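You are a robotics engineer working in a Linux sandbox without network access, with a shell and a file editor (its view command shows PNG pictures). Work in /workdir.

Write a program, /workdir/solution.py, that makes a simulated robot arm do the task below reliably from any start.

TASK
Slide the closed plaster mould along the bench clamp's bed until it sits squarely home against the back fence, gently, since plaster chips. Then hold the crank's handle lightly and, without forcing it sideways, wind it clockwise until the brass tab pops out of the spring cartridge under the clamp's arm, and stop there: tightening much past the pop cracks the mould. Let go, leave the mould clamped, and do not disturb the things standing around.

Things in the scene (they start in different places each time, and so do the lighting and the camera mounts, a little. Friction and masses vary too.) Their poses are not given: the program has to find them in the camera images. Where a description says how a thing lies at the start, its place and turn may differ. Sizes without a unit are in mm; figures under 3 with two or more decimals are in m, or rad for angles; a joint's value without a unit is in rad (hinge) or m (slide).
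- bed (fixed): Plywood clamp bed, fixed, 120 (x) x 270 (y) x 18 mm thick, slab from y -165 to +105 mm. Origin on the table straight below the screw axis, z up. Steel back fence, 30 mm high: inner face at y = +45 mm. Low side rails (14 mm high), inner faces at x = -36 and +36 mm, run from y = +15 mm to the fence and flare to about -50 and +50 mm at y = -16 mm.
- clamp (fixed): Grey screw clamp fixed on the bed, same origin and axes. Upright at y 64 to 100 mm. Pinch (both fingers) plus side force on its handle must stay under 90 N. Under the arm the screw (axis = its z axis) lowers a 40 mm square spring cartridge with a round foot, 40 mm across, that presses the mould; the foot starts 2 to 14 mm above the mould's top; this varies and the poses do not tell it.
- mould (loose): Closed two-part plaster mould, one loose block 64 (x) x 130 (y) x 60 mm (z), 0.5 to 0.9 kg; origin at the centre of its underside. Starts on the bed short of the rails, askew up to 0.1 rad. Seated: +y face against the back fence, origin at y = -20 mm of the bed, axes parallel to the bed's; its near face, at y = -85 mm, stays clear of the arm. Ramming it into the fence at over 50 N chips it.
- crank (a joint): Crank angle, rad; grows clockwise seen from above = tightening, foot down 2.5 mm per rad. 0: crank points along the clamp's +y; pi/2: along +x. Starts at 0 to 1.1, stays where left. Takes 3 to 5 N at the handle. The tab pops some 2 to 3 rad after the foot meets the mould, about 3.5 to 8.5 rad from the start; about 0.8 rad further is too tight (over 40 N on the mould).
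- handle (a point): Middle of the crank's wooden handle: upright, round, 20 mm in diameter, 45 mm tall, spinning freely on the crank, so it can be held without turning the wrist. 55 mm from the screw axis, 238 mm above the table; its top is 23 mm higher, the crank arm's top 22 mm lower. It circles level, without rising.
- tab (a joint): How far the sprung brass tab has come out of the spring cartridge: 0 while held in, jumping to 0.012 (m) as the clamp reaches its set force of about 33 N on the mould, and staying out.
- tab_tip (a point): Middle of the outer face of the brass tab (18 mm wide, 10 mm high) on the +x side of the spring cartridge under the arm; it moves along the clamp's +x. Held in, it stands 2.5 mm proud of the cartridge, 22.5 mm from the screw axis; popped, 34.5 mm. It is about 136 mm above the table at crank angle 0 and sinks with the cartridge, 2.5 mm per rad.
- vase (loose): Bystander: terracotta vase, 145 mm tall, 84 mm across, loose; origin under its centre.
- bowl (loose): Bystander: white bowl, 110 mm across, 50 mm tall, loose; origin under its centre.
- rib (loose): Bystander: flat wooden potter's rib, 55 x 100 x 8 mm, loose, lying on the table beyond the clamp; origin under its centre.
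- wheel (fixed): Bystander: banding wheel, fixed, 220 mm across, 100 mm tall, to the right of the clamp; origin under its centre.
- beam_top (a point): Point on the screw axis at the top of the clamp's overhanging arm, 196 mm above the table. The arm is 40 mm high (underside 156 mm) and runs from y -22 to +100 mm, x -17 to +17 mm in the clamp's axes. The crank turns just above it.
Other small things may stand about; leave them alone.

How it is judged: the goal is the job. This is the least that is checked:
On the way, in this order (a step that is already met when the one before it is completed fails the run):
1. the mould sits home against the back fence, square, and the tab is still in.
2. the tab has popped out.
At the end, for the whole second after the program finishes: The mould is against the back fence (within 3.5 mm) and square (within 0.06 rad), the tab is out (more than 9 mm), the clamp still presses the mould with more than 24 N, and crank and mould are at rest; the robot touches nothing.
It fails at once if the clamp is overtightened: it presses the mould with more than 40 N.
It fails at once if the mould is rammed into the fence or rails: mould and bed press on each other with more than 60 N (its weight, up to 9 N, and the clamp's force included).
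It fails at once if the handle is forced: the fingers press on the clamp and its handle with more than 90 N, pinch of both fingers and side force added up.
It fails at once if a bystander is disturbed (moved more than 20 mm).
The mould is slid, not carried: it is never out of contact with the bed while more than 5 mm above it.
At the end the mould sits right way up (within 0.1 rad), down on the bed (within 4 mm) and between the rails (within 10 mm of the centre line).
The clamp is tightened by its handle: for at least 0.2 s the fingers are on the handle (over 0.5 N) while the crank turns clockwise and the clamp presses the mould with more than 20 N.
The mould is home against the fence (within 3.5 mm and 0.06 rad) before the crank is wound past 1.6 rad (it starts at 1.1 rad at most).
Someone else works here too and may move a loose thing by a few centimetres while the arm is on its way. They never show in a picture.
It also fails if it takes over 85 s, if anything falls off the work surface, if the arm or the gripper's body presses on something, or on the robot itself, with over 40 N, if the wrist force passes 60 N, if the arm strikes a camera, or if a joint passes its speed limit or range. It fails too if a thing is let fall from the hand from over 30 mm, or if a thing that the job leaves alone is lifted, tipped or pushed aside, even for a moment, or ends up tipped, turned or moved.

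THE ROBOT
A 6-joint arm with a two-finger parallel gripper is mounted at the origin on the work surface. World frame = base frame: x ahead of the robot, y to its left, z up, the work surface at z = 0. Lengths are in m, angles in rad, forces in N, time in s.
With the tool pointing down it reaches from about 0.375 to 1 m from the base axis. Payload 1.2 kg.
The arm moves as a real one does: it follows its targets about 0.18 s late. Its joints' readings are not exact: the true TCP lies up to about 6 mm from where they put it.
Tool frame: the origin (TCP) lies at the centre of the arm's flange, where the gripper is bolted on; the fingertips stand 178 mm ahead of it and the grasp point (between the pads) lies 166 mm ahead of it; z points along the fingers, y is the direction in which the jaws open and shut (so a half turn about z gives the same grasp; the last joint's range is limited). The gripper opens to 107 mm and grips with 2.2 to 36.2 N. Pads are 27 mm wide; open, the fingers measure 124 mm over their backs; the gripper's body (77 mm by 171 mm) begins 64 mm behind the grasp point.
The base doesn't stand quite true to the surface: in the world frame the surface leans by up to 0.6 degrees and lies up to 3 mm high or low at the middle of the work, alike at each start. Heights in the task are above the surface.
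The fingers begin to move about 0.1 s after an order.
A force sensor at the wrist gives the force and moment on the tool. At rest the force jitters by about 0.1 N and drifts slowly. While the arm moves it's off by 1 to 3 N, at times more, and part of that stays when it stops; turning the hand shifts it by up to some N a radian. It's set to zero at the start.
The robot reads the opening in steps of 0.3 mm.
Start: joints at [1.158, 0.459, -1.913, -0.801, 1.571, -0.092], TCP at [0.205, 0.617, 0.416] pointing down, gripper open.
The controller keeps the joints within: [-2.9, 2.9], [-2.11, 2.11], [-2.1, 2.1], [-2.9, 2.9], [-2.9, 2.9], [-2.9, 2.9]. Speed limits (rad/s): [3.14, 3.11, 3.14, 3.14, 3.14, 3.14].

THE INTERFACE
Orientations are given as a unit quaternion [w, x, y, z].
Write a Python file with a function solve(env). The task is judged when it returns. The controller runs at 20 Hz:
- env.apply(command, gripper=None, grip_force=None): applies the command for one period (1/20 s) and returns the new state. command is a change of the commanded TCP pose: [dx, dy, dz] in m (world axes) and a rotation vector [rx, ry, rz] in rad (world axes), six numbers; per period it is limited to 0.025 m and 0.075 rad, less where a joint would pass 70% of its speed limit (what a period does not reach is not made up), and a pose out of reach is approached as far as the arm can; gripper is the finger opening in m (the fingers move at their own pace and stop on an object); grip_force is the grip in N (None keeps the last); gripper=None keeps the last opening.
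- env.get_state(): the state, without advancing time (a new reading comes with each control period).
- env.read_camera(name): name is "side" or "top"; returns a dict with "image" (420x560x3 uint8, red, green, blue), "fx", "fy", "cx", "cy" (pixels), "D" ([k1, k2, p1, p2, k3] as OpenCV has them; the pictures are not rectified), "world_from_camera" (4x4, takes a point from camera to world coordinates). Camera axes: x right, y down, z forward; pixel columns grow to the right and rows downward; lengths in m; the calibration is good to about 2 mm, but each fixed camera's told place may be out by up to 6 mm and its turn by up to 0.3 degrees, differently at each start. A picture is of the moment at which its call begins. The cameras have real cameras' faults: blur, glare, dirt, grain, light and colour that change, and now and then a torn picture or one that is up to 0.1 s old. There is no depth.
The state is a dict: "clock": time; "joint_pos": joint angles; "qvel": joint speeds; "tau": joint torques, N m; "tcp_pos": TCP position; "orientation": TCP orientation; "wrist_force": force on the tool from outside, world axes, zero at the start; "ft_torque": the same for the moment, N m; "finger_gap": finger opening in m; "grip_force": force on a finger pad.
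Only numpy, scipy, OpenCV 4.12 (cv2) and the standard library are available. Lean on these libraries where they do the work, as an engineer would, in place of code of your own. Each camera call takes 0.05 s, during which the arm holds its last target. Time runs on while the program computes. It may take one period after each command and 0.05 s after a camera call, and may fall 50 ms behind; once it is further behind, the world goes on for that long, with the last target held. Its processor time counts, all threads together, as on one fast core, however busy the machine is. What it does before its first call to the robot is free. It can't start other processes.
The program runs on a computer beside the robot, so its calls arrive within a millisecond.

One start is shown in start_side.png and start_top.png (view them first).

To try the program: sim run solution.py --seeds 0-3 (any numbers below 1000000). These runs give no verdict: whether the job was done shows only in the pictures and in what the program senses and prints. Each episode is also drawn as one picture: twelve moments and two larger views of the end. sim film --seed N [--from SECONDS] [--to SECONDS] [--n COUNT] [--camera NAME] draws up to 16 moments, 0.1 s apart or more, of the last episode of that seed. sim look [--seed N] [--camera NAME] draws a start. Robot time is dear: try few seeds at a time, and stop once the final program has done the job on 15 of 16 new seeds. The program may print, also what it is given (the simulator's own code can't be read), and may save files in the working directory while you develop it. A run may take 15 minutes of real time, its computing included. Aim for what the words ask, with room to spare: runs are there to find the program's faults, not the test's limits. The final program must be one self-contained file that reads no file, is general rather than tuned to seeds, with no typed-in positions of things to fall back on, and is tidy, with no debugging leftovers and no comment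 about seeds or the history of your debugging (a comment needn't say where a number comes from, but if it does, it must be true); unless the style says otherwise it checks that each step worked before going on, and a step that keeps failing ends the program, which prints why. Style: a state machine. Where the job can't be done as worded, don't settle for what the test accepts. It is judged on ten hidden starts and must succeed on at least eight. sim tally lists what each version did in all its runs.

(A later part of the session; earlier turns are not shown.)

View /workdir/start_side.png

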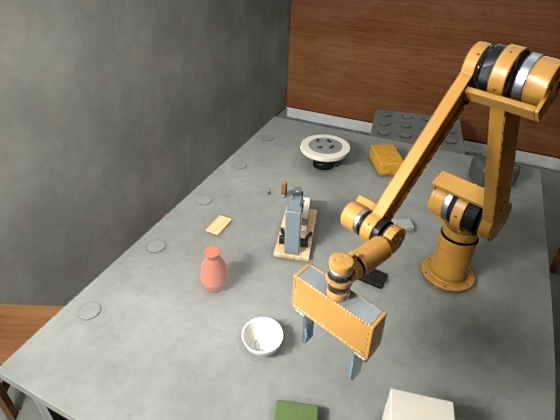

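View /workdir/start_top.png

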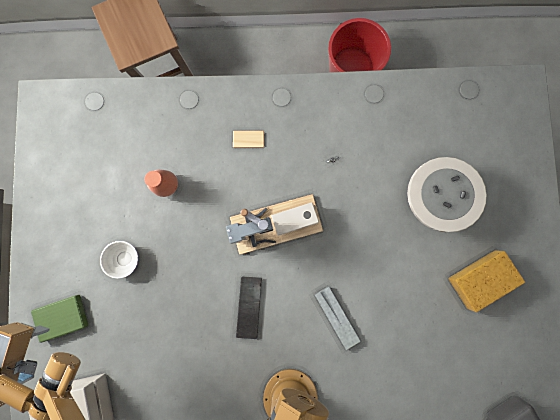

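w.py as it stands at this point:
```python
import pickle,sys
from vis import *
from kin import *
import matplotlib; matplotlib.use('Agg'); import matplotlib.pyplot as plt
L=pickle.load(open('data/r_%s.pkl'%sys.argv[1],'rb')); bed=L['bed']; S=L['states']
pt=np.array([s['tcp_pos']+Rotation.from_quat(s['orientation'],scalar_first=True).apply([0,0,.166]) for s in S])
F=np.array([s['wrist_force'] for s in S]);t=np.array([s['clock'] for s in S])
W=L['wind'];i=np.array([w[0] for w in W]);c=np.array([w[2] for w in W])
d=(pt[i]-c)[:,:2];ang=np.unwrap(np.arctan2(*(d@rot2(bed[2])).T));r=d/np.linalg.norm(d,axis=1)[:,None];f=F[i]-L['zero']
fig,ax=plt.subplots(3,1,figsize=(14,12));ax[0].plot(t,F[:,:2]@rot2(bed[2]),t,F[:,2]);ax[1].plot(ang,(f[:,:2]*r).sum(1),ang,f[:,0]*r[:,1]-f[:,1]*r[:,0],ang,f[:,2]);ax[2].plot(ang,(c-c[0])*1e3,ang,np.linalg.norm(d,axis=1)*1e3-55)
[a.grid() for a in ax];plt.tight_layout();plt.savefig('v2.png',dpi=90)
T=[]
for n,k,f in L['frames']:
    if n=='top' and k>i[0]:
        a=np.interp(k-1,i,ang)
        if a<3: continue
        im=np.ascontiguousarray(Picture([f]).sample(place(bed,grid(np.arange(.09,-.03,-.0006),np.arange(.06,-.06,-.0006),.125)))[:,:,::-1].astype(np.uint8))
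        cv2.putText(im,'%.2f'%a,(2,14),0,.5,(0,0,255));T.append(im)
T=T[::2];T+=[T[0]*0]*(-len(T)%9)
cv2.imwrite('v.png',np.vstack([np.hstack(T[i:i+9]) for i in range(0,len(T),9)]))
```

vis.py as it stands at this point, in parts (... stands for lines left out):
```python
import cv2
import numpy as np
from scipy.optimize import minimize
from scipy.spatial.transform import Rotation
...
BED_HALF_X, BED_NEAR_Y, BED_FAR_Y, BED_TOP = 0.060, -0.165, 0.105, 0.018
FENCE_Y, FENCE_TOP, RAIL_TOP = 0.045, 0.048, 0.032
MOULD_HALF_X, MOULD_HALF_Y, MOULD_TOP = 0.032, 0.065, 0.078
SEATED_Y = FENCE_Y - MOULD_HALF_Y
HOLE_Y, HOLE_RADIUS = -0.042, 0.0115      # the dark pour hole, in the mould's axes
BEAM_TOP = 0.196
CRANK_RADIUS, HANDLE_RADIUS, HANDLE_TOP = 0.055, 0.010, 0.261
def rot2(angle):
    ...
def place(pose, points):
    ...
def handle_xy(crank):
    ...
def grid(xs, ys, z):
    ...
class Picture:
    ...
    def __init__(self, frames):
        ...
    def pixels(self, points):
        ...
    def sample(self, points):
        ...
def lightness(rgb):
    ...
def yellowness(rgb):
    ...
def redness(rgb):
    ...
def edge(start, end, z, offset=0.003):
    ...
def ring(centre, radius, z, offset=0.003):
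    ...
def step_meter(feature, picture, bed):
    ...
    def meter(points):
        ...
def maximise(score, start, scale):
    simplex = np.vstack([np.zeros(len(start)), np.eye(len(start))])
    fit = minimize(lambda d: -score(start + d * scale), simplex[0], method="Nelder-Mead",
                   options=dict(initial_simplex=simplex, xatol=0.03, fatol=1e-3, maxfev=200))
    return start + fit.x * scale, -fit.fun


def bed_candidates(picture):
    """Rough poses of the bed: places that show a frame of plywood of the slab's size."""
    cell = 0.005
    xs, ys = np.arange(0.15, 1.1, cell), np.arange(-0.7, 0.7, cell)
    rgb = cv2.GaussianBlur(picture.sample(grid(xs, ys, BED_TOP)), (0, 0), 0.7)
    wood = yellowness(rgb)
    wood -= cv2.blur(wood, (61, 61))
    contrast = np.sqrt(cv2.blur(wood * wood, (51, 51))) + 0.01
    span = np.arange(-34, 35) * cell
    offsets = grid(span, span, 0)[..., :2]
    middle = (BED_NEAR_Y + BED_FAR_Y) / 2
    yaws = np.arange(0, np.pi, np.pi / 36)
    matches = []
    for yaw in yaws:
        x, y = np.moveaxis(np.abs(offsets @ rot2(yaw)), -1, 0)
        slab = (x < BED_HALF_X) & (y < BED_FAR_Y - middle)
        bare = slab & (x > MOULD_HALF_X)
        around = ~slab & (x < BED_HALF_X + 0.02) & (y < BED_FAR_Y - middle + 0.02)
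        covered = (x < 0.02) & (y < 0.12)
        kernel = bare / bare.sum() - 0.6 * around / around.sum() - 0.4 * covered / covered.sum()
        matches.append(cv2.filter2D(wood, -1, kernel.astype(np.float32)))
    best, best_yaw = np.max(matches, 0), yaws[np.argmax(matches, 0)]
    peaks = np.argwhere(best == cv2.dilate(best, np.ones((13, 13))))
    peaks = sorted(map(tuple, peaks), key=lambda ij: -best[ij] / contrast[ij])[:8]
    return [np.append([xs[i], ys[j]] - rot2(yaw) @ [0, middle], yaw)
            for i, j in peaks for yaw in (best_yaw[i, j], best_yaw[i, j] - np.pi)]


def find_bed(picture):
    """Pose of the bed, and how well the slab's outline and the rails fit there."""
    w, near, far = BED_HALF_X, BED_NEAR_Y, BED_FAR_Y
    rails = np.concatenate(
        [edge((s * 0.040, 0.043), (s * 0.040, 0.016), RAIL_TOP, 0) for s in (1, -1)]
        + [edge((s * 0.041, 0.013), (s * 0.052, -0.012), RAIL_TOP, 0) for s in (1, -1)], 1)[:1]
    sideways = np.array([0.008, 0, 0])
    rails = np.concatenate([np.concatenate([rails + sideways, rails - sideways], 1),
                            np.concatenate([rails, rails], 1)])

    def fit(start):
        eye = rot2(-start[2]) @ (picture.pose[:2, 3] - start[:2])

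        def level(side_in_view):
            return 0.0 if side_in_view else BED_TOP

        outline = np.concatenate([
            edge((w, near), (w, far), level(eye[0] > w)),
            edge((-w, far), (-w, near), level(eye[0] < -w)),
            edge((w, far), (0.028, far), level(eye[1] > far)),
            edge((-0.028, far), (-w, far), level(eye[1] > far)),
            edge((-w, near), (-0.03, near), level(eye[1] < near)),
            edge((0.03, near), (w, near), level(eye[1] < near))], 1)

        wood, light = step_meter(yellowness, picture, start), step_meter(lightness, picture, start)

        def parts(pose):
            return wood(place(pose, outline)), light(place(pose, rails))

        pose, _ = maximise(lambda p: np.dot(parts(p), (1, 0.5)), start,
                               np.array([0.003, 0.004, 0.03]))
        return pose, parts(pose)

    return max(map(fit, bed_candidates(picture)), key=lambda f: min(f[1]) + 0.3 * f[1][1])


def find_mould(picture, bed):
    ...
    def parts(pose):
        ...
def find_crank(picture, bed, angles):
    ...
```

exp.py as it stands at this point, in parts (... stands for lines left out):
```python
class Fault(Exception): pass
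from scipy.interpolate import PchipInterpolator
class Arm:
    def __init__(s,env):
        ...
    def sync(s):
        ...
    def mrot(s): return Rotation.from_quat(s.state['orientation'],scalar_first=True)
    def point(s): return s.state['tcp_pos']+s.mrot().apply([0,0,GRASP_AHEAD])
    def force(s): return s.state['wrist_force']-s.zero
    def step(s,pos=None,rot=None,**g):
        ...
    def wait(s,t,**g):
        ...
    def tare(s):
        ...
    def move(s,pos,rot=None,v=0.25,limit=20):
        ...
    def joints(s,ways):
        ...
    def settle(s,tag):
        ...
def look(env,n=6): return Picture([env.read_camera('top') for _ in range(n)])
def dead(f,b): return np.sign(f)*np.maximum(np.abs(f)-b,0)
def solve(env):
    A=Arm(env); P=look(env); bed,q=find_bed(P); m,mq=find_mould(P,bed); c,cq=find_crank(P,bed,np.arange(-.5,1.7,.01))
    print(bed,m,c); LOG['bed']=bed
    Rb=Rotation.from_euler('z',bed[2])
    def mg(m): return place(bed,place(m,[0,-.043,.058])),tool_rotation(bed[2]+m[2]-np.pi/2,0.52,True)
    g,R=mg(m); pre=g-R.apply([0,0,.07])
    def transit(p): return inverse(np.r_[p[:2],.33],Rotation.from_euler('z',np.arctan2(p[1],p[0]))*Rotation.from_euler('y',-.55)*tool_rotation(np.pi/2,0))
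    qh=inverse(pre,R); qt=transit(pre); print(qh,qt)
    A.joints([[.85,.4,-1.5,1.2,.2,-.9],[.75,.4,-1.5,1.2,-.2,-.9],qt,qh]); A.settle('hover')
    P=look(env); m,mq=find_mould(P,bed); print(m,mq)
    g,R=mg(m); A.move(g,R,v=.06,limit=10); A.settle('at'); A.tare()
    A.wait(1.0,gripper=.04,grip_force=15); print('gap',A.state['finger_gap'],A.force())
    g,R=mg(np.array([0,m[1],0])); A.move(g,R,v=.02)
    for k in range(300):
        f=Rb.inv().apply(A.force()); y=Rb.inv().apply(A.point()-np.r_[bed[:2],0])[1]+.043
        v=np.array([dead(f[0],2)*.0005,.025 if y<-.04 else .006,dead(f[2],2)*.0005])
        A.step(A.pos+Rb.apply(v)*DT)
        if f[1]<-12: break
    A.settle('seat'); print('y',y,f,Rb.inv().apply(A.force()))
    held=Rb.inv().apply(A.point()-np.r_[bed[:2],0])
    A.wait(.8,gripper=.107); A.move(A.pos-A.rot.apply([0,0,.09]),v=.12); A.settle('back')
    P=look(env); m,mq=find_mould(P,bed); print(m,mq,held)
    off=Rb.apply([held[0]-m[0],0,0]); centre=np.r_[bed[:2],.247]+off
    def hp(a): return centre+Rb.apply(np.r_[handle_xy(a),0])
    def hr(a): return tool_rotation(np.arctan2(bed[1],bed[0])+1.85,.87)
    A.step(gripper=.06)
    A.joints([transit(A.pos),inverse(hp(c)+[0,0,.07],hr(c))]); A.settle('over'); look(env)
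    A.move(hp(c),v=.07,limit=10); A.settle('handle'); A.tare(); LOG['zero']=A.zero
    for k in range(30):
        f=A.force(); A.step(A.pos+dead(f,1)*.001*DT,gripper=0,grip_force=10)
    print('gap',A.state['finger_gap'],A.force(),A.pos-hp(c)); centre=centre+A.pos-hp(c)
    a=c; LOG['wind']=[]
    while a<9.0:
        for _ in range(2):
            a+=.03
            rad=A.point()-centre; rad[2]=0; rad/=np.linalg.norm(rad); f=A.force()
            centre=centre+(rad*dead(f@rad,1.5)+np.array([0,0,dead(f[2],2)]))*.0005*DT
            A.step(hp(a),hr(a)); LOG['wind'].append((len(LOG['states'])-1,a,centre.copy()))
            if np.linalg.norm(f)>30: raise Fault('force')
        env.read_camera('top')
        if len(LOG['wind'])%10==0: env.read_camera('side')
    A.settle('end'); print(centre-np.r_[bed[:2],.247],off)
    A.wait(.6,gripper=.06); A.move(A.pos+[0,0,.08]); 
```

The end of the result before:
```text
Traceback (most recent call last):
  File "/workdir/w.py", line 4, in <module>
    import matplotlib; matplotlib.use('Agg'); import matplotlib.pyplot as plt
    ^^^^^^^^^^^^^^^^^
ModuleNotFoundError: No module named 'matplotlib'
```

```bash
cd /workdir; cat > pl.py <<'E'
import cv2,numpy as np
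def plot(x,Y,W=1400,H=330,title='',yl=None):
    im=np.full((H,W,3),255,np.uint8);Y=np.asarray(Y,float).reshape(len(x),-1);lo,hi=yl or (np.nanmin(Y),np.nanmax(Y)+1e-9)
    X=lambda v:(40+(v-np.min(x))/(np.ptp(x))*(W-50));Z=lambda v:(H-20-(v-lo)/(hi-lo)*(H-30))
    def ticks(a,b):
        s=10**np.floor(np.log10((b-a)/2)); s*=2 if (b-a)/s>14 else 1; return np.arange(np.ceil(a/s)*s,b,s)
    for v in ticks(lo,hi): cv2.line(im,(40,int(Z(v))),(W,int(Z(v))),(220,)*3);cv2.putText(im,'%.3g'%v,(0,int(Z(v))),0,.4,(0,0,0))
    for v in ticks(np.min(x),np.max(x)): cv2.line(im,(int(X(v)),0),(int(X(v)),H-20),(220,)*3);cv2.putText(im,'%.3g'%v,(int(X(v)),H-5),0,.4,(0,0,0))
    for y,c in zip(Y.T,[(0,0,255),(0,160,0),(255,0,0),(0,0,0),(255,0,255),(0,170,170)]): cv2.polylines(im,[np.stack([X(np.array(x)),Z(y)],1).astype(np.int32)],False,c)
    cv2.putText(im,title,(50,14),0,.5,(0,0,0));return im
E
python3 - <<'E'
s=open('/workdir/w.py').read()
s=s.replace("import matplotlib; matplotlib.use('Agg'); import matplotlib.pyplot as plt","from pl import plot")
a=s.index("fig,ax");b=s.index("T=[]")
s=s[:a]+"cv2.imwrite('v2.png',np.vstack([plot(t,np.c_[F[:,:2]@rot2(bed[2]),F[:,2]],title='F bed xyz'),plot(ang,np.c_[(f[:,:2]*r).sum(1),f[:,0]*r[:,1]-f[:,1]*r[:,0],f[:,2]],title='rad tan z'),plot(ang,np.c_[(c-c[0])*1e3,np.linalg.norm(d,axis=1)*1e3-55])]))\n"+s[b:]
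open('/workdir/w.py','w').write(s)
E
python3 w.py 4d313
```

View /workdir/v.png

View /workdir/v2.png

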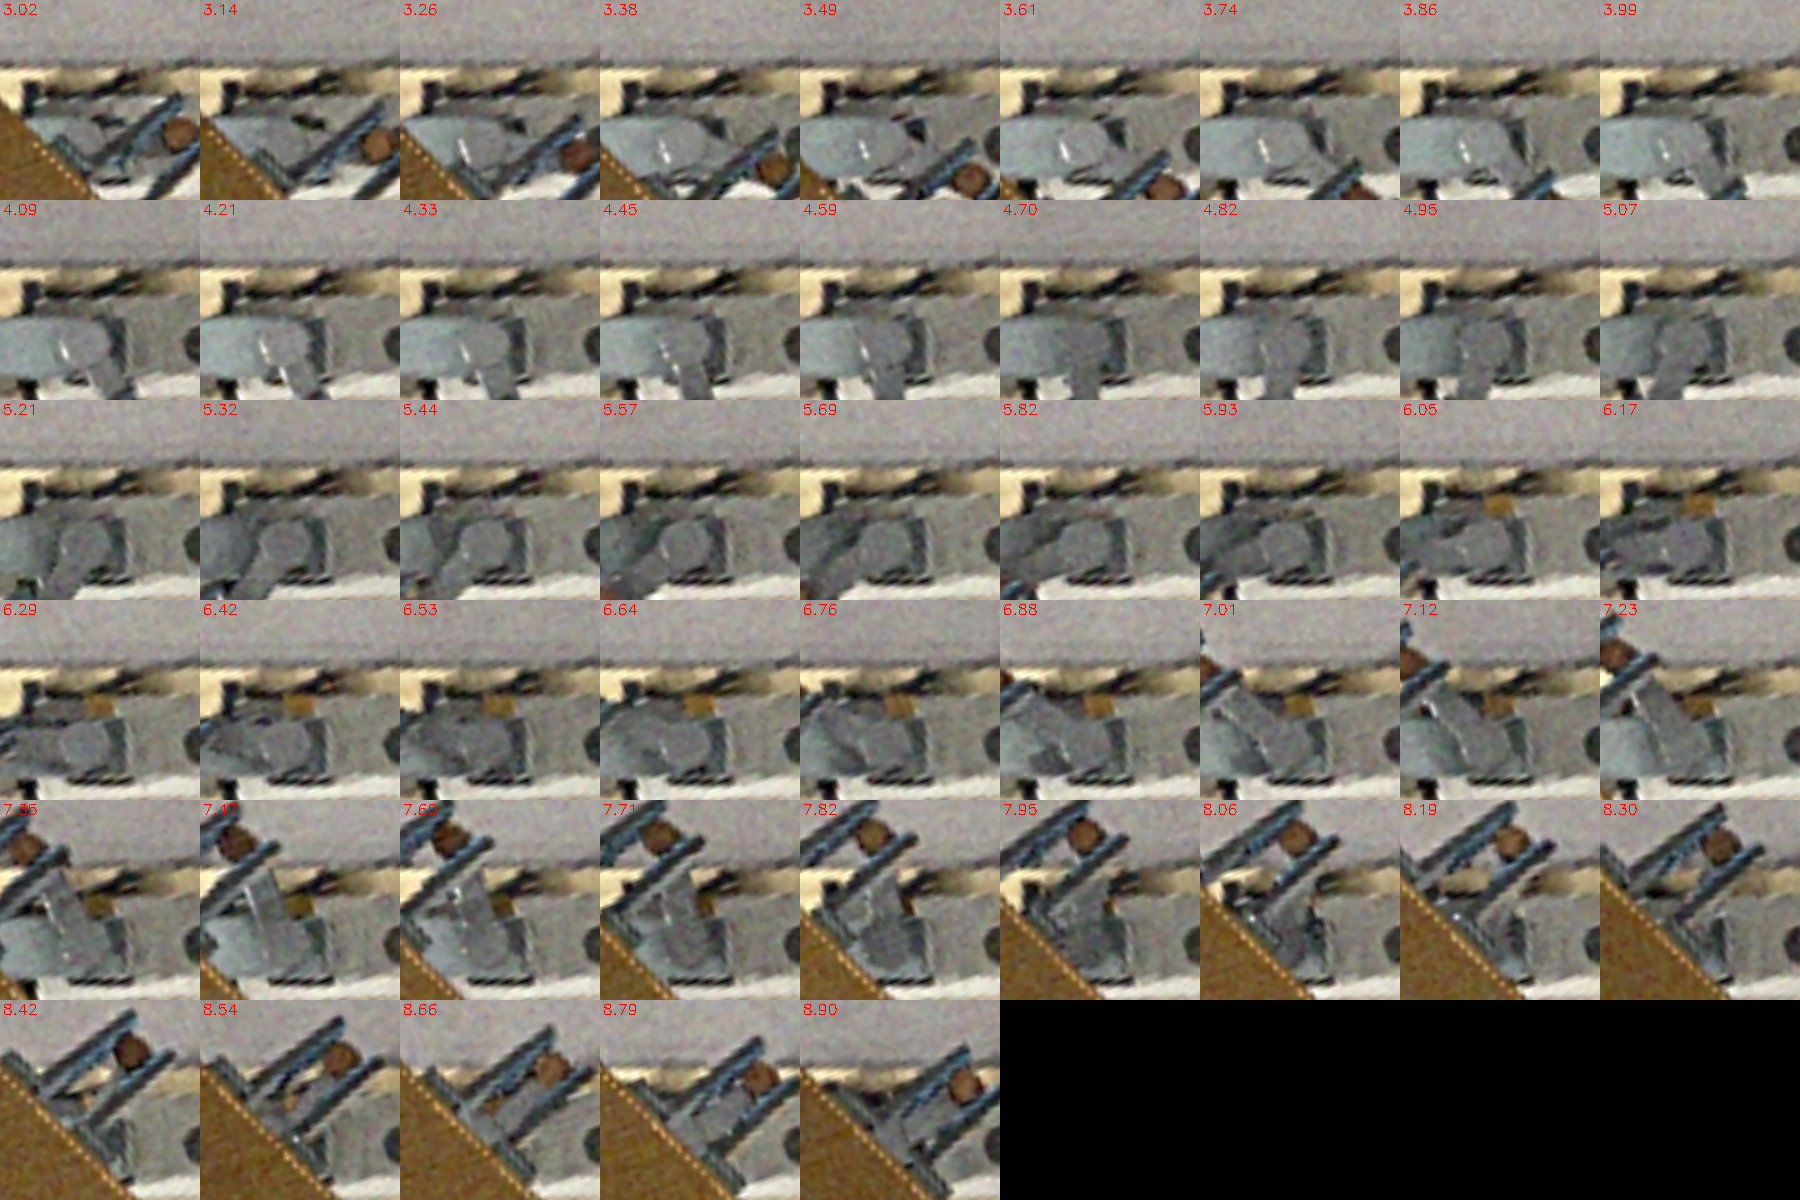

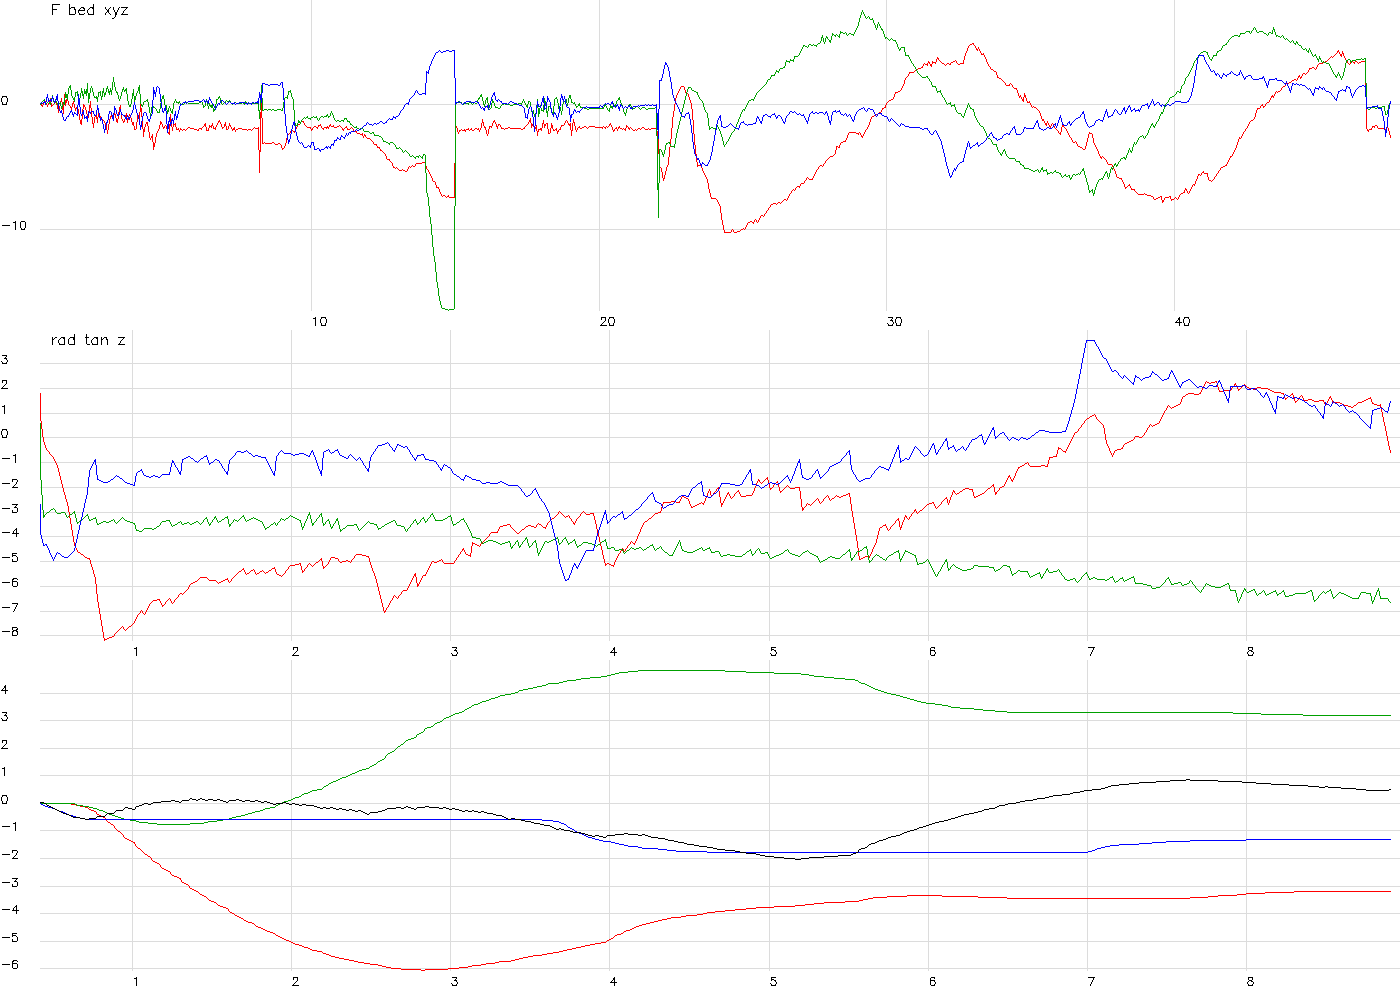

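```bash
cd /workdir; python3 - <<'E'
s=open('vis.py').read()
a=s.index("def bed_candidates"); b=s.index("def find_bed")
s=s[:a]+'''def bed_candidates(picture):
    """Rough poses of the bed: places where edges of plywood colour trace the slab's outline."""
    cell = 0.005
    xs, ys = np.arange(0.15, 1.1, cell), np.arange(-0.7, 0.7, cell)
    wood = cv2.GaussianBlur(yellowness(picture.sample(grid(xs, ys, BED_TOP))), (0, 0), 1.0)
    slope = np.array(np.gradient(wood))
    steepness = np.hypot(*slope)
    slope /= steepness + 2 * np.median(steepness) + 0.001
    span = np.arange(-32, 33) * cell
    offsets = grid(span, span, 0)[..., :2]
    middle = (BED_NEAR_Y + BED_FAR_Y) / 2
    yaws = np.arange(0, np.pi, np.pi / 64)
    matches = []
    for yaw in yaws:
        outside = (np.abs(offsets @ rot2(yaw)) - [BED_HALF_X, BED_FAR_Y - middle]).max(-1)
        slab = np.clip(0.5 - outside / cell, 0, 1).astype(np.float32)
        matches.append(sum(cv2.filter2D(s, -1, k) for s, k in zip(slope, np.gradient(slab))))
    best, best_yaw = np.max(matches, 0), yaws[np.argmax(matches, 0)]
    peaks = np.argwhere(best == cv2.dilate(best, np.ones((7, 7))))
    peaks = sorted(map(tuple, peaks), key=lambda ij: -best[ij])[:6]
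    return [np.append([xs[i], ys[j]] - rot2(yaw) @ [0, middle], yaw)
            for i, j in peaks for yaw in (best_yaw[i, j], best_yaw[i, j] - np.pi)]


'''+s[b:]
s+='''

def find_held_mould(picture, bed, guess):
    """Pose of the mould, its y taken as known, from the sides that show beyond the gripper."""
    w = MOULD_HALF_X
    outline = np.concatenate([edge((w, -0.025), (w, 0.055), MOULD_TOP),
                              edge((-w, 0.055), (-w, -0.025), MOULD_TOP)], 1)[::-1]
    wood = step_meter(yellowness, picture, bed)

    def score(x_yaw):
        return wood(place(bed, place(np.insert(x_yaw, 1, guess[1]), outline)))

    starts = [guess[::2] + [dx, 0] for dx in np.arange(-0.018, 0.019, 0.002)]
    x_yaw, quality = maximise(score, max(starts, key=score), np.array([0.002, 0.02]))
    return np.insert(x_yaw, 1, guess[1]), quality
'''
open('vis.py','w').write(s)
s=open('exp.py').read()
s=s.replace("grip_force=15)","grip_force=22)")
s=s.replace("    g,R=mg(np.array([0,m[1],0])); A.move(g,R,v=.02)\n","""    h,hq=find_held_mould(look(env),bed,m); ox=m[0]+.043*np.sin(m[2])-h[0]-.043*np.sin(h[2]); print('held',h,hq,ox)
    g,R=mg(np.array([ox,m[1],0])); A.move(g,R,v=.02); A.wait(.3); print(find_held_mould(look(env),bed,np.array([0,m[1],0])))
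""")
s=s.replace("dead(f[0],2)*.0005","dead(f[0],1.5)*.0007").replace("dead(f[2],2)*.0005])","dead(f[2],1.5)*.0007])").replace("f[1]<-12","f[1]<-10")
s=s.replace("off=Rb.apply([held[0]-m[0],0,0])","off=Rb.apply([ox,0,0])")
s=s.replace("dead(f@rad,1.5)+np.array([0,0,dead(f[2],2)]))*.0005","dead(f@rad,1.)+np.array([0,0,dead(f[2],1.5)]))*.0009")
s=s.replace("def hr(a): return tool_rotation(np.arctan2(bed[1],bed[0])+1.85,.87)","""for tail in np.arange(bed[2]+np.pi/2+.2,4,.05):
        Q=np.array([inverse(centre+Rb.apply(np.r_[handle_xy(a),z]),tool_rotation(tail,.87)) for a in np.arange(0,6.3,.5) for z in (0,.07)])
        if Q[:,3].max()<2.8 and Q[:,2].max()<-.5: break
    print('tail',tail-bed[2]-np.pi/2,Q.min(0),Q.max(0))
    def hr(a): return tool_rotation(tail,.87)""")
s=s.replace("A.move(A.pos+[0,0,.08]); ","A.move(A.pos+[0,0,.06]); A.move(A.pos+[-.05,.1,0]); A.wait(.3); look(env); [env.read_camera('side') for _ in range(4)]")
open('exp.py','w').write(s)
E
python3 t1.py; cat vis.py kin.py exp.py rec.py > dev.py; sim run dev.py --seeds 0; sim run dev.py --seeds 11;  sim run dev.py --seeds 8-9
```

```text
[0.592 0.23  0.359] [0.45 0.27] [ 0.001 -0.091  0.005] [0.29 0.69] 0.35 0.25 [0.01 1.55 0.07]
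[ 0.549 -0.012 -0.393] [0.45 0.34] [-0.    -0.075 -0.083] [0.66 0.86] 0.91 0.22 [0.01 1.49 0.07]
[ 0.574  0.105 -0.329] [0.47 0.72] [-0.003 -0.08  -0.073] [0.55 0.83] 0.44 0.22 [0.01 1.5  0.06]
[ 0.528  0.057 -0.174] [0.49 0.61] [-0.005 -0.074 -0.058] [0.51 0.73] 0.47 0.19 [0.01 1.4  0.07]
[ 0.557  0.158 -0.339] [0.48 0.56] [ 0.004 -0.082  0.001] [0.59 0.76] 0.47 0.21 [0.01 1.4  0.06]
[0.459 0.035 0.071] [0.52 0.62] [ 0.003 -0.089 -0.009] [0.61 0.8 ] 0.46 0.17 [0.01 1.59 0.06]
[ 0.562  0.033 -0.103] [0.51 0.59] [ 0.    -0.089  0.079] [0.52 0.76] -0.05 0.21 [0.01 1.45 0.07]
[ 0.465  0.19  -0.22 ] [0.51 0.6 ] [ 0.004 -0.082 -0.045] [0.67 0.81] 0.25 0.14 [0.01 1.53 0.07]
[0.454 0.09  0.233] [0.47 0.73] [-0.005 -0.082 -0.054] [0.62 0.86] 0.2 0.17 [0.01 1.53 0.06]
[ 0.539 -0.089  0.231] [0.22 0.65] [-0.004 -0.081 -0.103] [0.51 0.58] 0.02 0.14 [0.01 1.45 0.05]
[ 0.557 -0.022 -0.288] [0.47 0.5 ] [-0.002 -0.075 -0.018] [0.57 0.8 ] 0.6 0.26 [0.01 1.52 0.06]
[ 0.453  0.142 -0.333] [0.16 0.53] [ 0.002 -0.077 -0.041] [0.57 0.92] 0.75 0.04 [0.01 1.53 0.07]
seed 0: ran (50.03 s, 0.28 s of it while the program computed)
  peaks (forces smoothed over 0.04 s; joint_speed as a share of its limit): {'wrist_N': 15.89, 'joint_speed': 0.49}
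  printed:
    [ 0.54912962 -0.01177724 -0.39093583] [-0.00045643 -0.07458664 -0.08219214] 0.9131777120454205
    [-0.6231446   0.91608485 -1.54514333  2.33652484 -2.0843774  -1.7432412 ] [-0.45035147  0.36333324 -1.65087464  2.15324645 -1.6493431  -1.69952876]
    worst 0.26768549346816806
    hover 6.1 err [ 0.4 -0.   1.6] 0.0033 [-0.62  0.91 -1.55  2.34 -2.08 -1.74] [-1.7 -6.9 -2. ]
    [-0.00041109 -0.07454782 -0.08272907] (np.float32(0.6328362), np.float32(0.8382264))
    at 8.1 err [-0.4 -0.1 -1.2] 0.0028 [-0.55  1.   -1.54  2.22 -2.09 -1.66] [-1.6 -7.  -1.9]
    gap 0.064032 [-1.05606777  0.15230048  0.60913941]
    held [ 0.00262406 -0.07454782 -0.05989704] 0.38669273257255554 -0.004014416941185913
    (array([-0.00059526, -0.07454782,  0.0165151 ]), np.float64(0.4353574216365814))
    seat 16.1 err [-1.3 -2.4 -0.5] 0.0075 [-0.44  1.01 -1.51  2.22 -2.08 -1.62] [ -9.4 -19.4   0.9]
    y -0.01696139516947466 [ -1.15533087 -10.95086036   2.41080186] [ -2.48492248 -14.38853135   2.8292494 ]
    back 18.2 err [ 1.2  2.8 -0.1] 0.0076 [-0.52  0.9  -1.51  2.37 -2.09 -1.72] [-1.4 -7.3 -2. ]
    [ 0.00039268 -0.01650505  0.01859873] (np.float32(0.2558258), np.float32(0.80066365)) [-0.00427473 -0.05988289  0.05660032]
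    tail 0.5500000000000003 [ 0.05980317  0.67435667 -1.5564543   2.35139215 -0.70707836 -1.72402765] [ 0.26225585  0.93995361 -1.09959885  2.7735775  -0.7008048  -1.41155552]
    worst 0.24363851628683664
    over 20.9 err [-0.2 -0.9  2.1] 0.0035 [ 0.17  0.87 -1.1   2.75 -0.7  -1.55] [ 0.1 -6.8  3.1]
    handle 22.8 err [ 0.3  0.6 -1.4] 0.0027 [ 0.17  0.94 -1.16  2.62 -0.7  -1.55] [ 0.3 -6.6  3.2]
    gap 0.019836 [-1.71426015 -0.59987298 -4.51138867] [-0.00169831 -0.00046664 -0.00142513]
    end 46.6 err [ 2.2  2.7 -1.3] 0.0071 [ 0.06  0.8  -1.42  2.37 -0.71 -1.73] [ 5.7 -2.7  4.4]
    [-9.42746939e-03  4.07248096e-05 -2.48839887e-04] [-0.00371154  0.00152971  0.        ]
    log 8becd
seed 0 drawn, picture: /workdir/pics/film_16_0.png
1 run
seed 11: ran (50.73 s, 0.28 s of it while the program computed)
  peaks (forces smoothed over 0.04 s; joint_speed as a share of its limit): {'wrist_N': 19.97, 'joint_speed': 0.5}
  printed:
    [ 0.45191535  0.14289511 -0.38075471] [ 0.00695532 -0.07747224  0.00979908] 0.7087783205409109
    [-0.42646661  0.77363884 -1.91966355  2.05084306 -2.08991461 -1.63474088] [-0.21601492  0.17589767 -1.91701972  2.07892803 -1.67780616 -1.74691208]
    worst 0.270055279956701
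    hover 5.8 err [ 0.4 -0.   1.3] 0.0034 [-0.43  0.77 -1.92  2.05 -2.09 -1.63] [-0.1  0.8  0.4]
    [ 0.00681869 -0.07761472  0.01237207] (np.float32(0.41818362), np.float32(0.9194872))
    at 7.8 err [-0.4 -0.1 -1. ] 0.003 [-0.33  0.88 -1.9   1.91 -2.09 -1.53] [-0.   0.8  0.4]
    gap 0.06438 [-0.9654915  -0.60215958  0.44474725]
    held [ 0.00501462 -0.07761472  0.00458704] 0.18749012053012848 0.002138820737937783
    (array([-7.03125000e-05, -7.76147219e-02, -1.56640625e-02]), np.float64(0.2281007021665573))
    seat 16.2 err [-0.9 -2.2 -0.2] 0.0073 [-0.17  0.86 -1.88  1.86 -2.07 -1.32] [ -6.9 -13.8   4.6]
    y -0.015061595622289078 [ -0.07356085 -10.32840024   2.82785548] [ -0.88226059 -16.10901209   4.23828173]
    back 18.3 err [ 0.8  2.6 -0.3] 0.0075 [-0.28  0.72 -1.9   2.03 -2.09 -1.45] [-0.   0.9  0.2]
    [ 0.00115027 -0.0139212  -0.03837379] (np.float32(0.20556892), np.float32(0.9075019)) [ 0.00208952 -0.05800866  0.05657651]
    tail 0.7500000000000004 [ 0.39402159  0.62378611 -1.72795568  2.36761229 -0.73614535 -1.53238416] [ 0.61661718  0.88371961 -1.3286282   2.78252166 -0.70116004 -1.19751155]
    worst 0.2351787207516982
    over 21.0 err [-0.2 -1.1  2.3] 0.0037 [ 0.5   0.79 -1.33  2.74 -0.71 -1.37] [-1.1  3.3 -1.4]
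    handle 22.9 err [ 0.2  0.7 -1.5] 0.0027 [ 0.51  0.88 -1.37  2.62 -0.71 -1.36] [-0.9  3.4 -1.6]
    gap 0.019836 [0.70524344 1.45837988 1.09084199] [ 0.00535421  0.00342637 -0.0009186 ]
    end 47.3 err [ 1.7 -0.8 -0.3] 0.0055 [ 0.41  0.75 -1.62  2.38 -0.7  -1.51] [ 4.7  5.5 -2.1]
    [ 0.00572106  0.00403804 -0.00127961] [ 0.00198565 -0.00079483  0.        ]
    log 59bdb
seed 11 drawn, picture: /workdir/pics/film_17_11.png
1 run
seed 8: ran (52.46 s, 0.26 s of it while the program computed)
  peaks (forces smoothed over 0.04 s; joint_speed as a share of its limit): {'wrist_N': 13.81, 'joint_speed': 0.49}
  printed:
    [0.45444031 0.09041092 0.23294058] [-0.00507034 -0.08238447 -0.05339064] 0.2026251719446207
    [-0.43801807  0.99482113 -1.4746942   2.56301319 -1.98788559 -2.25667078] [-0.29775785  0.32753969 -1.70531513  2.13516304 -1.6535662  -1.70652289]
    worst 0.26956511729017146
    hover 6.0 err [ 0.4 -0.1  1.6] 0.0038 [-0.44  0.99 -1.47  2.56 -1.99 -2.26] [2.3 4.6 1.4]
    [-0.00505398 -0.08231303 -0.05300809] (np.float32(0.54478604), np.float32(0.8340252))
    at 8.0 err [-0.3 -0.1 -1.3] 0.0029 [-0.38  1.07 -1.51  2.43 -2.01 -2.2 ] [2.2 4.8 1.4]
    gap 0.064032 [ 0.62295496 -0.87666073  0.60360257]
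    held [-0.00636304 -0.08231303 -0.06515104] 0.37688153982162476 0.0018302839338364147
    (array([ 0.00038251, -0.08231303, -0.01613373]), np.float64(0.3436644375324249))
    seat 16.6 err [ 0.9 -2.6 -0.3] 0.0064 [-0.25  1.05 -1.56  2.36 -2.02 -2.11] [ 5.4 -8.4  2.6]
    y -0.016126906338333802 [ -0.44532218 -10.54714236   0.2171437 ] [  0.02159431 -13.52265609   1.1455105 ]
    back 18.7 err [-1.1  3.  -0.2] 0.0072 [-0.33  0.95 -1.52  2.54 -2.01 -2.2 ] [2.3 4.8 1.2]
    [ 0.00122808 -0.01563284 -0.0146197 ] (np.float32(0.25650463), np.float32(0.8149323)) [ 0.00207625 -0.05896781  0.0564484 ]
    tail 0.20000000000000018 [ 0.28500616  0.53118451 -1.817178    2.16951732 -0.71364537 -1.79791464] [ 0.52910937  0.79953437 -1.42133724  2.59876823 -0.70096815 -1.42229713]
    worst 0.2549547879038163
    over 21.5 err [ 0.1 -0.9  1.3] 0.0026 [ 0.51  0.69 -1.52  2.59 -0.7  -1.44] [ 1.3  5.4 -2.7]
    handle 23.3 err [ 0.   0.7 -0.6] 0.0021 [ 0.52  0.78 -1.57  2.46 -0.7  -1.44] [ 1.4  5.6 -2.6]
    gap 0.019488 [-0.48454039 -0.07708772  0.47956796] [ 1.29956880e-06  6.52527671e-04 -5.89963584e-04]
    end 49.0 err [ 2.   0.8 -0.8] 0.0058 [ 0.29  0.7  -1.62  2.23 -0.71 -1.79] [ 4.9 10.1 -1.3]
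    [0.00045116 0.00065392 0.00022787] [0.00178085 0.0004225  0.        ]
    log 8f74e
seed 9: ran (49.78 s, 0.28 s of it while the program computed)
  peaks (forces smoothed over 0.04 s; joint_speed as a share of its limit): {'wrist_N': 16.06, 'joint_speed': 0.49}
  printed:
    [ 0.53880288 -0.08936118  0.22663969] [-0.00394706 -0.08145784 -0.09748169] 0.014733437088177271
    [-0.63276764  1.23139239 -0.87977698  2.97762321 -1.93852489 -2.40352843] [-0.5314694   0.55818887 -1.32787173  2.27946354 -1.63267048 -1.67201737]
    worst 0.26911228663511544
    hover 6.5 err [-11.6   9.4  -5.1] 0.0224 [-0.63  1.19 -0.97  2.9  -1.94 -2.4 ] [-3.  -0.1 -0.3]
    [-0.00408083 -0.08142486 -0.09189711] (np.float32(0.39193168), np.float32(0.61052066))
    at 8.4 err [-0.5  0.2 -1. ] 0.0037 [-0.59  1.27 -0.96  2.84 -1.95 -2.37] [-3.3 -0.3 -0.2]
    gap 0.06438 [-0.19021928 -0.48563381  0.39375874]
    held [ 0.00052073 -0.08142486 -0.04849867] 0.34849220514297485 -0.00646295320512395
    (array([-0.00222913, -0.08142486,  0.03683777]), np.float64(0.2583809494972229))
    seat 13.1 err [ 1.   0.3 -0. ] 0.0036 [-0.53  1.24 -1.06  2.79 -1.94 -2.4 ] [ 1.7 -3.6  1.1]
    y -0.04241351331582249 [  6.61750292 -15.46622228   4.62772024] [ 4.2039302  -4.48314465  1.25993167]
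    back 15.2 err [-12.6   8.1  -6.9] 0.0136 [-0.58  1.16 -1.03  2.9  -1.92 -2.44] [-3.2 -0.3 -0.2]
    [ 0.00081751 -0.03460054  0.01435304] (np.float32(0.3362557), np.float32(0.5654178)) [-0.00497229 -0.07813456  0.0568994 ]
    tail 0.19999999999999996 [-0.13483108  0.45511857 -1.76632794  1.88925373 -0.86717426 -2.34377096] [ 0.10066788  0.72173862 -1.34836294  2.28434113 -0.76109769 -2.0536308 ]
    worst 0.1868446220160147
    over 18.3 err [-0.3 -0.8  1. ] 0.0019 [ 0.1   0.57 -1.53  2.24 -0.76 -2.05] [-3.2 -0.3 -0.1]
    handle 20.1 err [ 0.2  0.6 -0.1] 0.0014 [ 0.1   0.65 -1.6   2.09 -0.76 -2.05] [-3.3 -0.2 -0.2]
    gap 0.019488 [1.44780127 0.56001218 0.75687287] [0.00020439 0.00066121 0.00014926]
    end 46.3 err [ 3.3  3.4 -1.5] 0.0108 [-0.1   0.66 -1.51  2.   -0.86 -2.31] [ 2.3  3.6 -0.4]
    [-0.00567364 -0.00201237  0.00133453] [-0.00629768 -0.00145225  0.        ]
    log 8cf2f
seed 8 drawn, picture: /workdir/pics/film_19_8.png
seed 9 drawn, picture: /workdir/pics/film_19_9.png
2 run
```

```bash
cd /workdir; for h in 8becd 59bdb 8f74e 8cf2f; do python3 w.py $h; cp v.png v_$h.png; cp v2.png f_$h.png; done; python3 -c "
import cv2,numpy as np
H='8becd 59bdb 8f74e 8cf2f'.split()
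a=[cv2.imread('f_%s.png'%h)[:660] for h in H]
cv2.imwrite('v2.png',cv2.resize(np.vstack([np.hstack(a[:2]),np.hstack(a[2:])]),None,fx=.72,fy=1,interpolation=cv2.INTER_AREA))
a=[cv2.resize(cv2.imread('v_%s.png'%h),(1080,720),interpolation=cv2.INTER_AREA) for h in H]
cv2.imwrite('v.png',np.vstack([np.hstack(a[:2]),np.hstack(a[2:])]))"
```

View /workdir/v.png

View /workdir/v2.png

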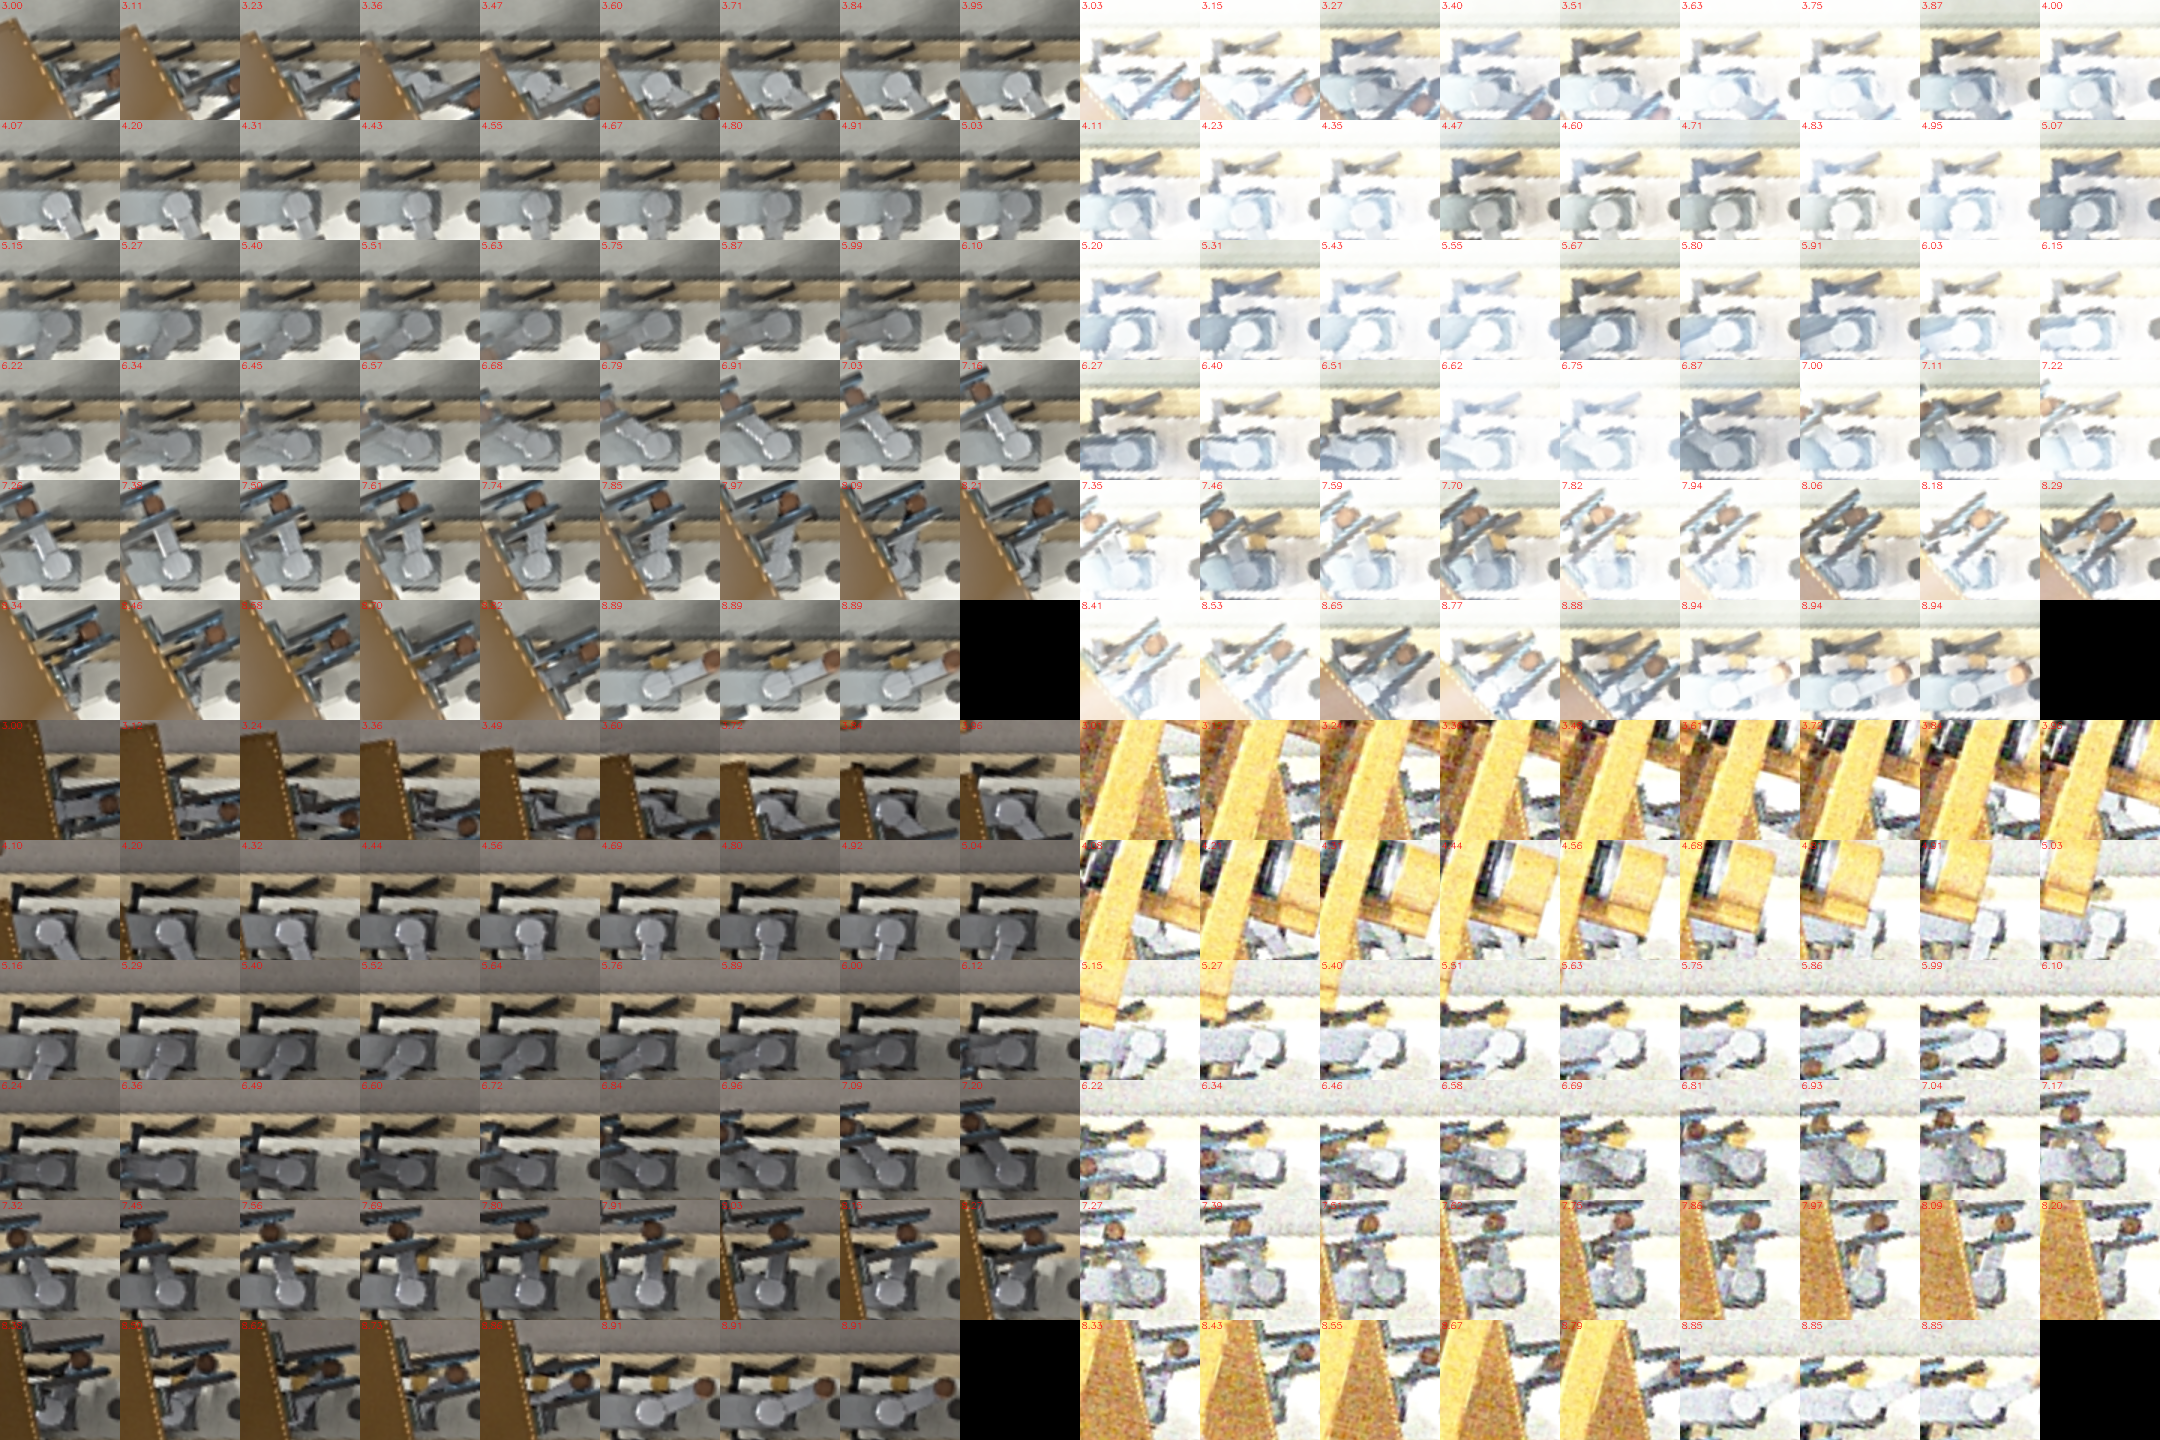

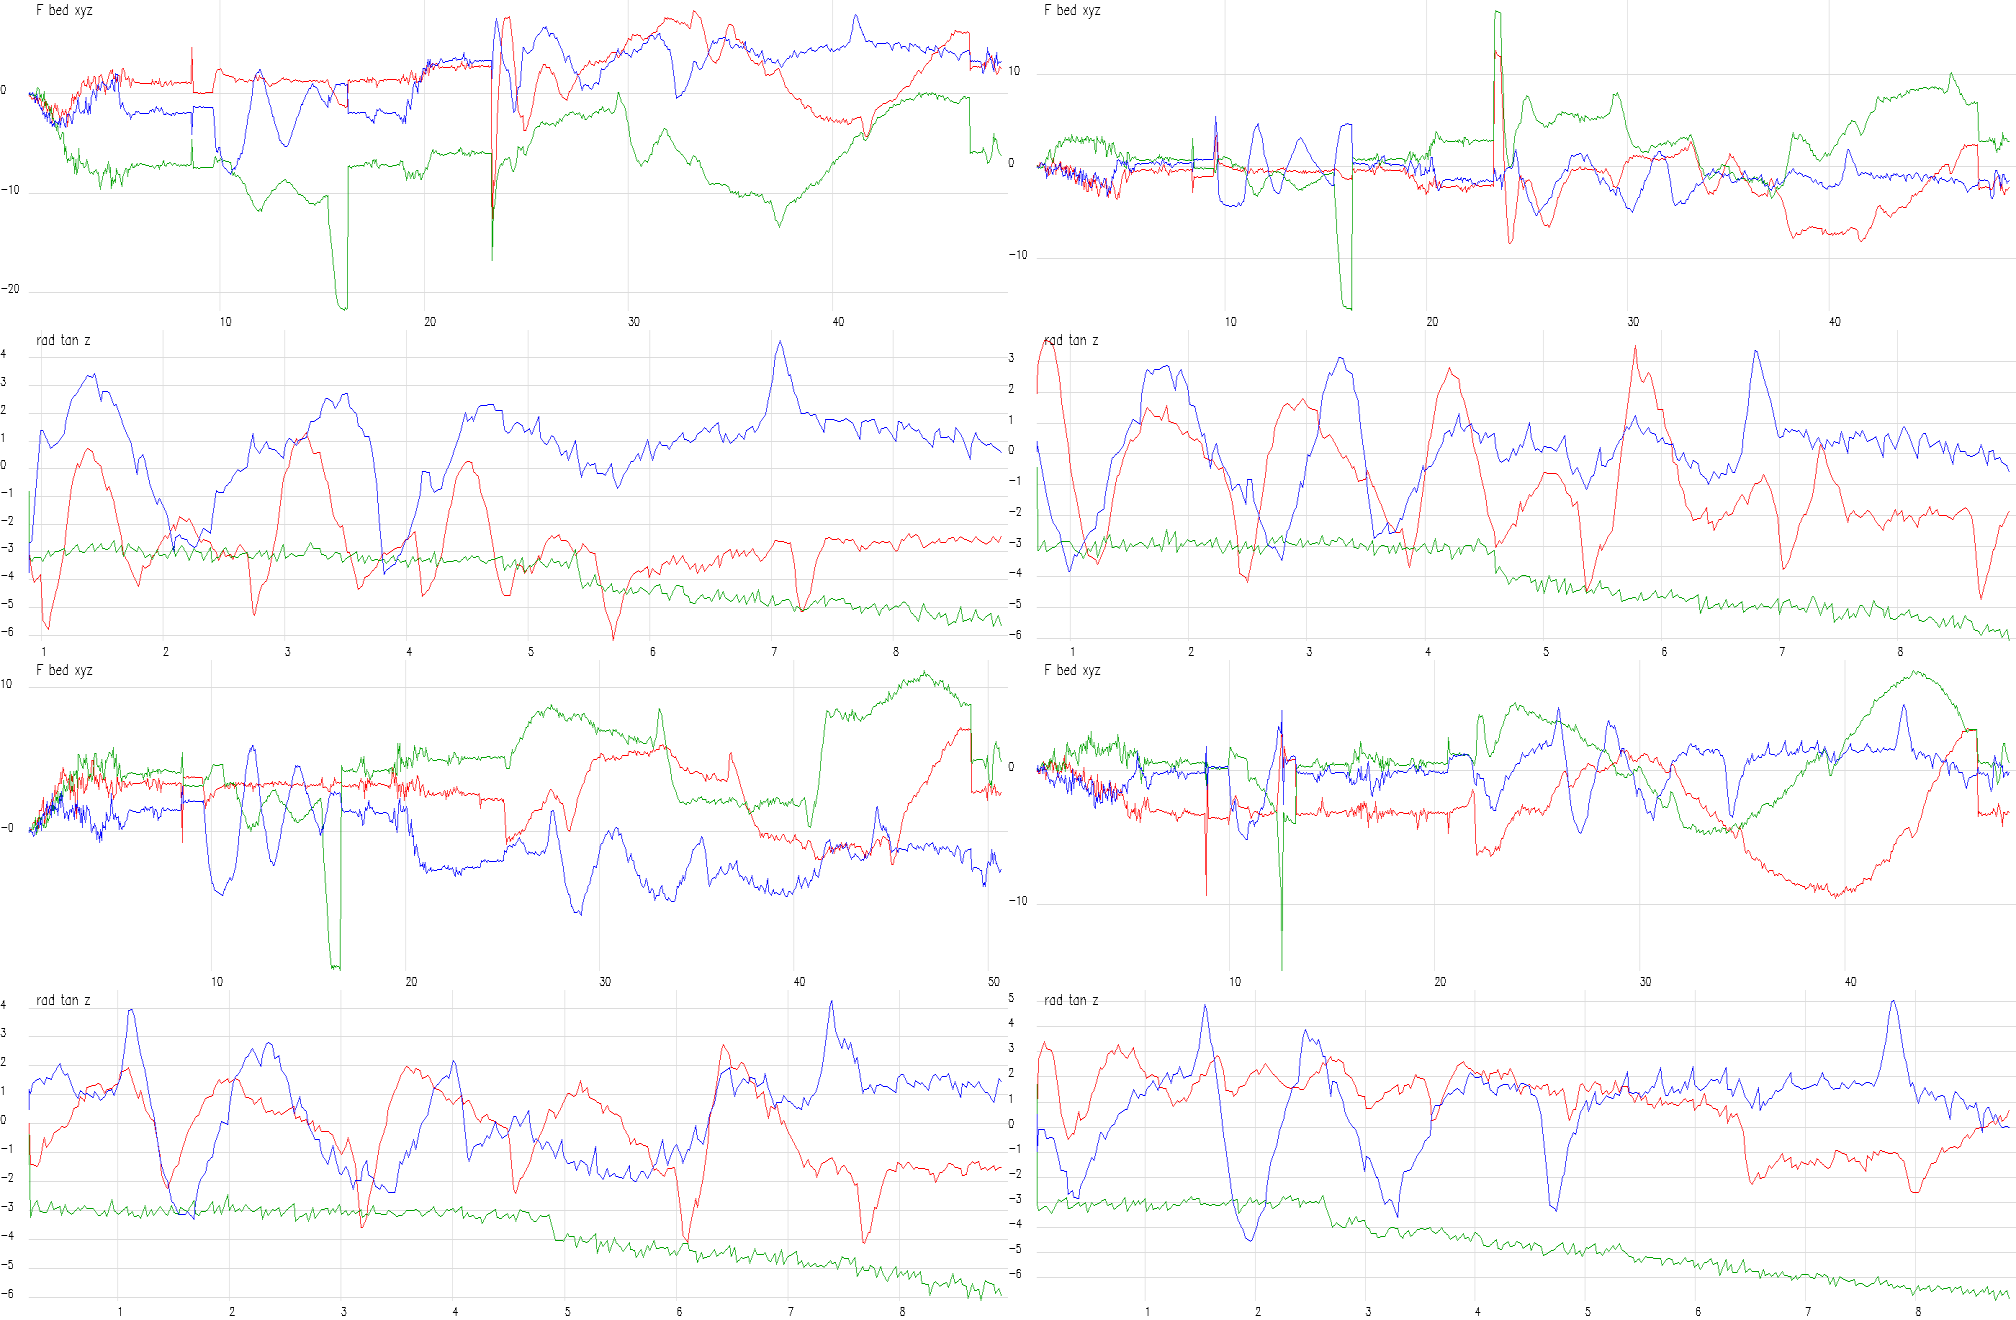

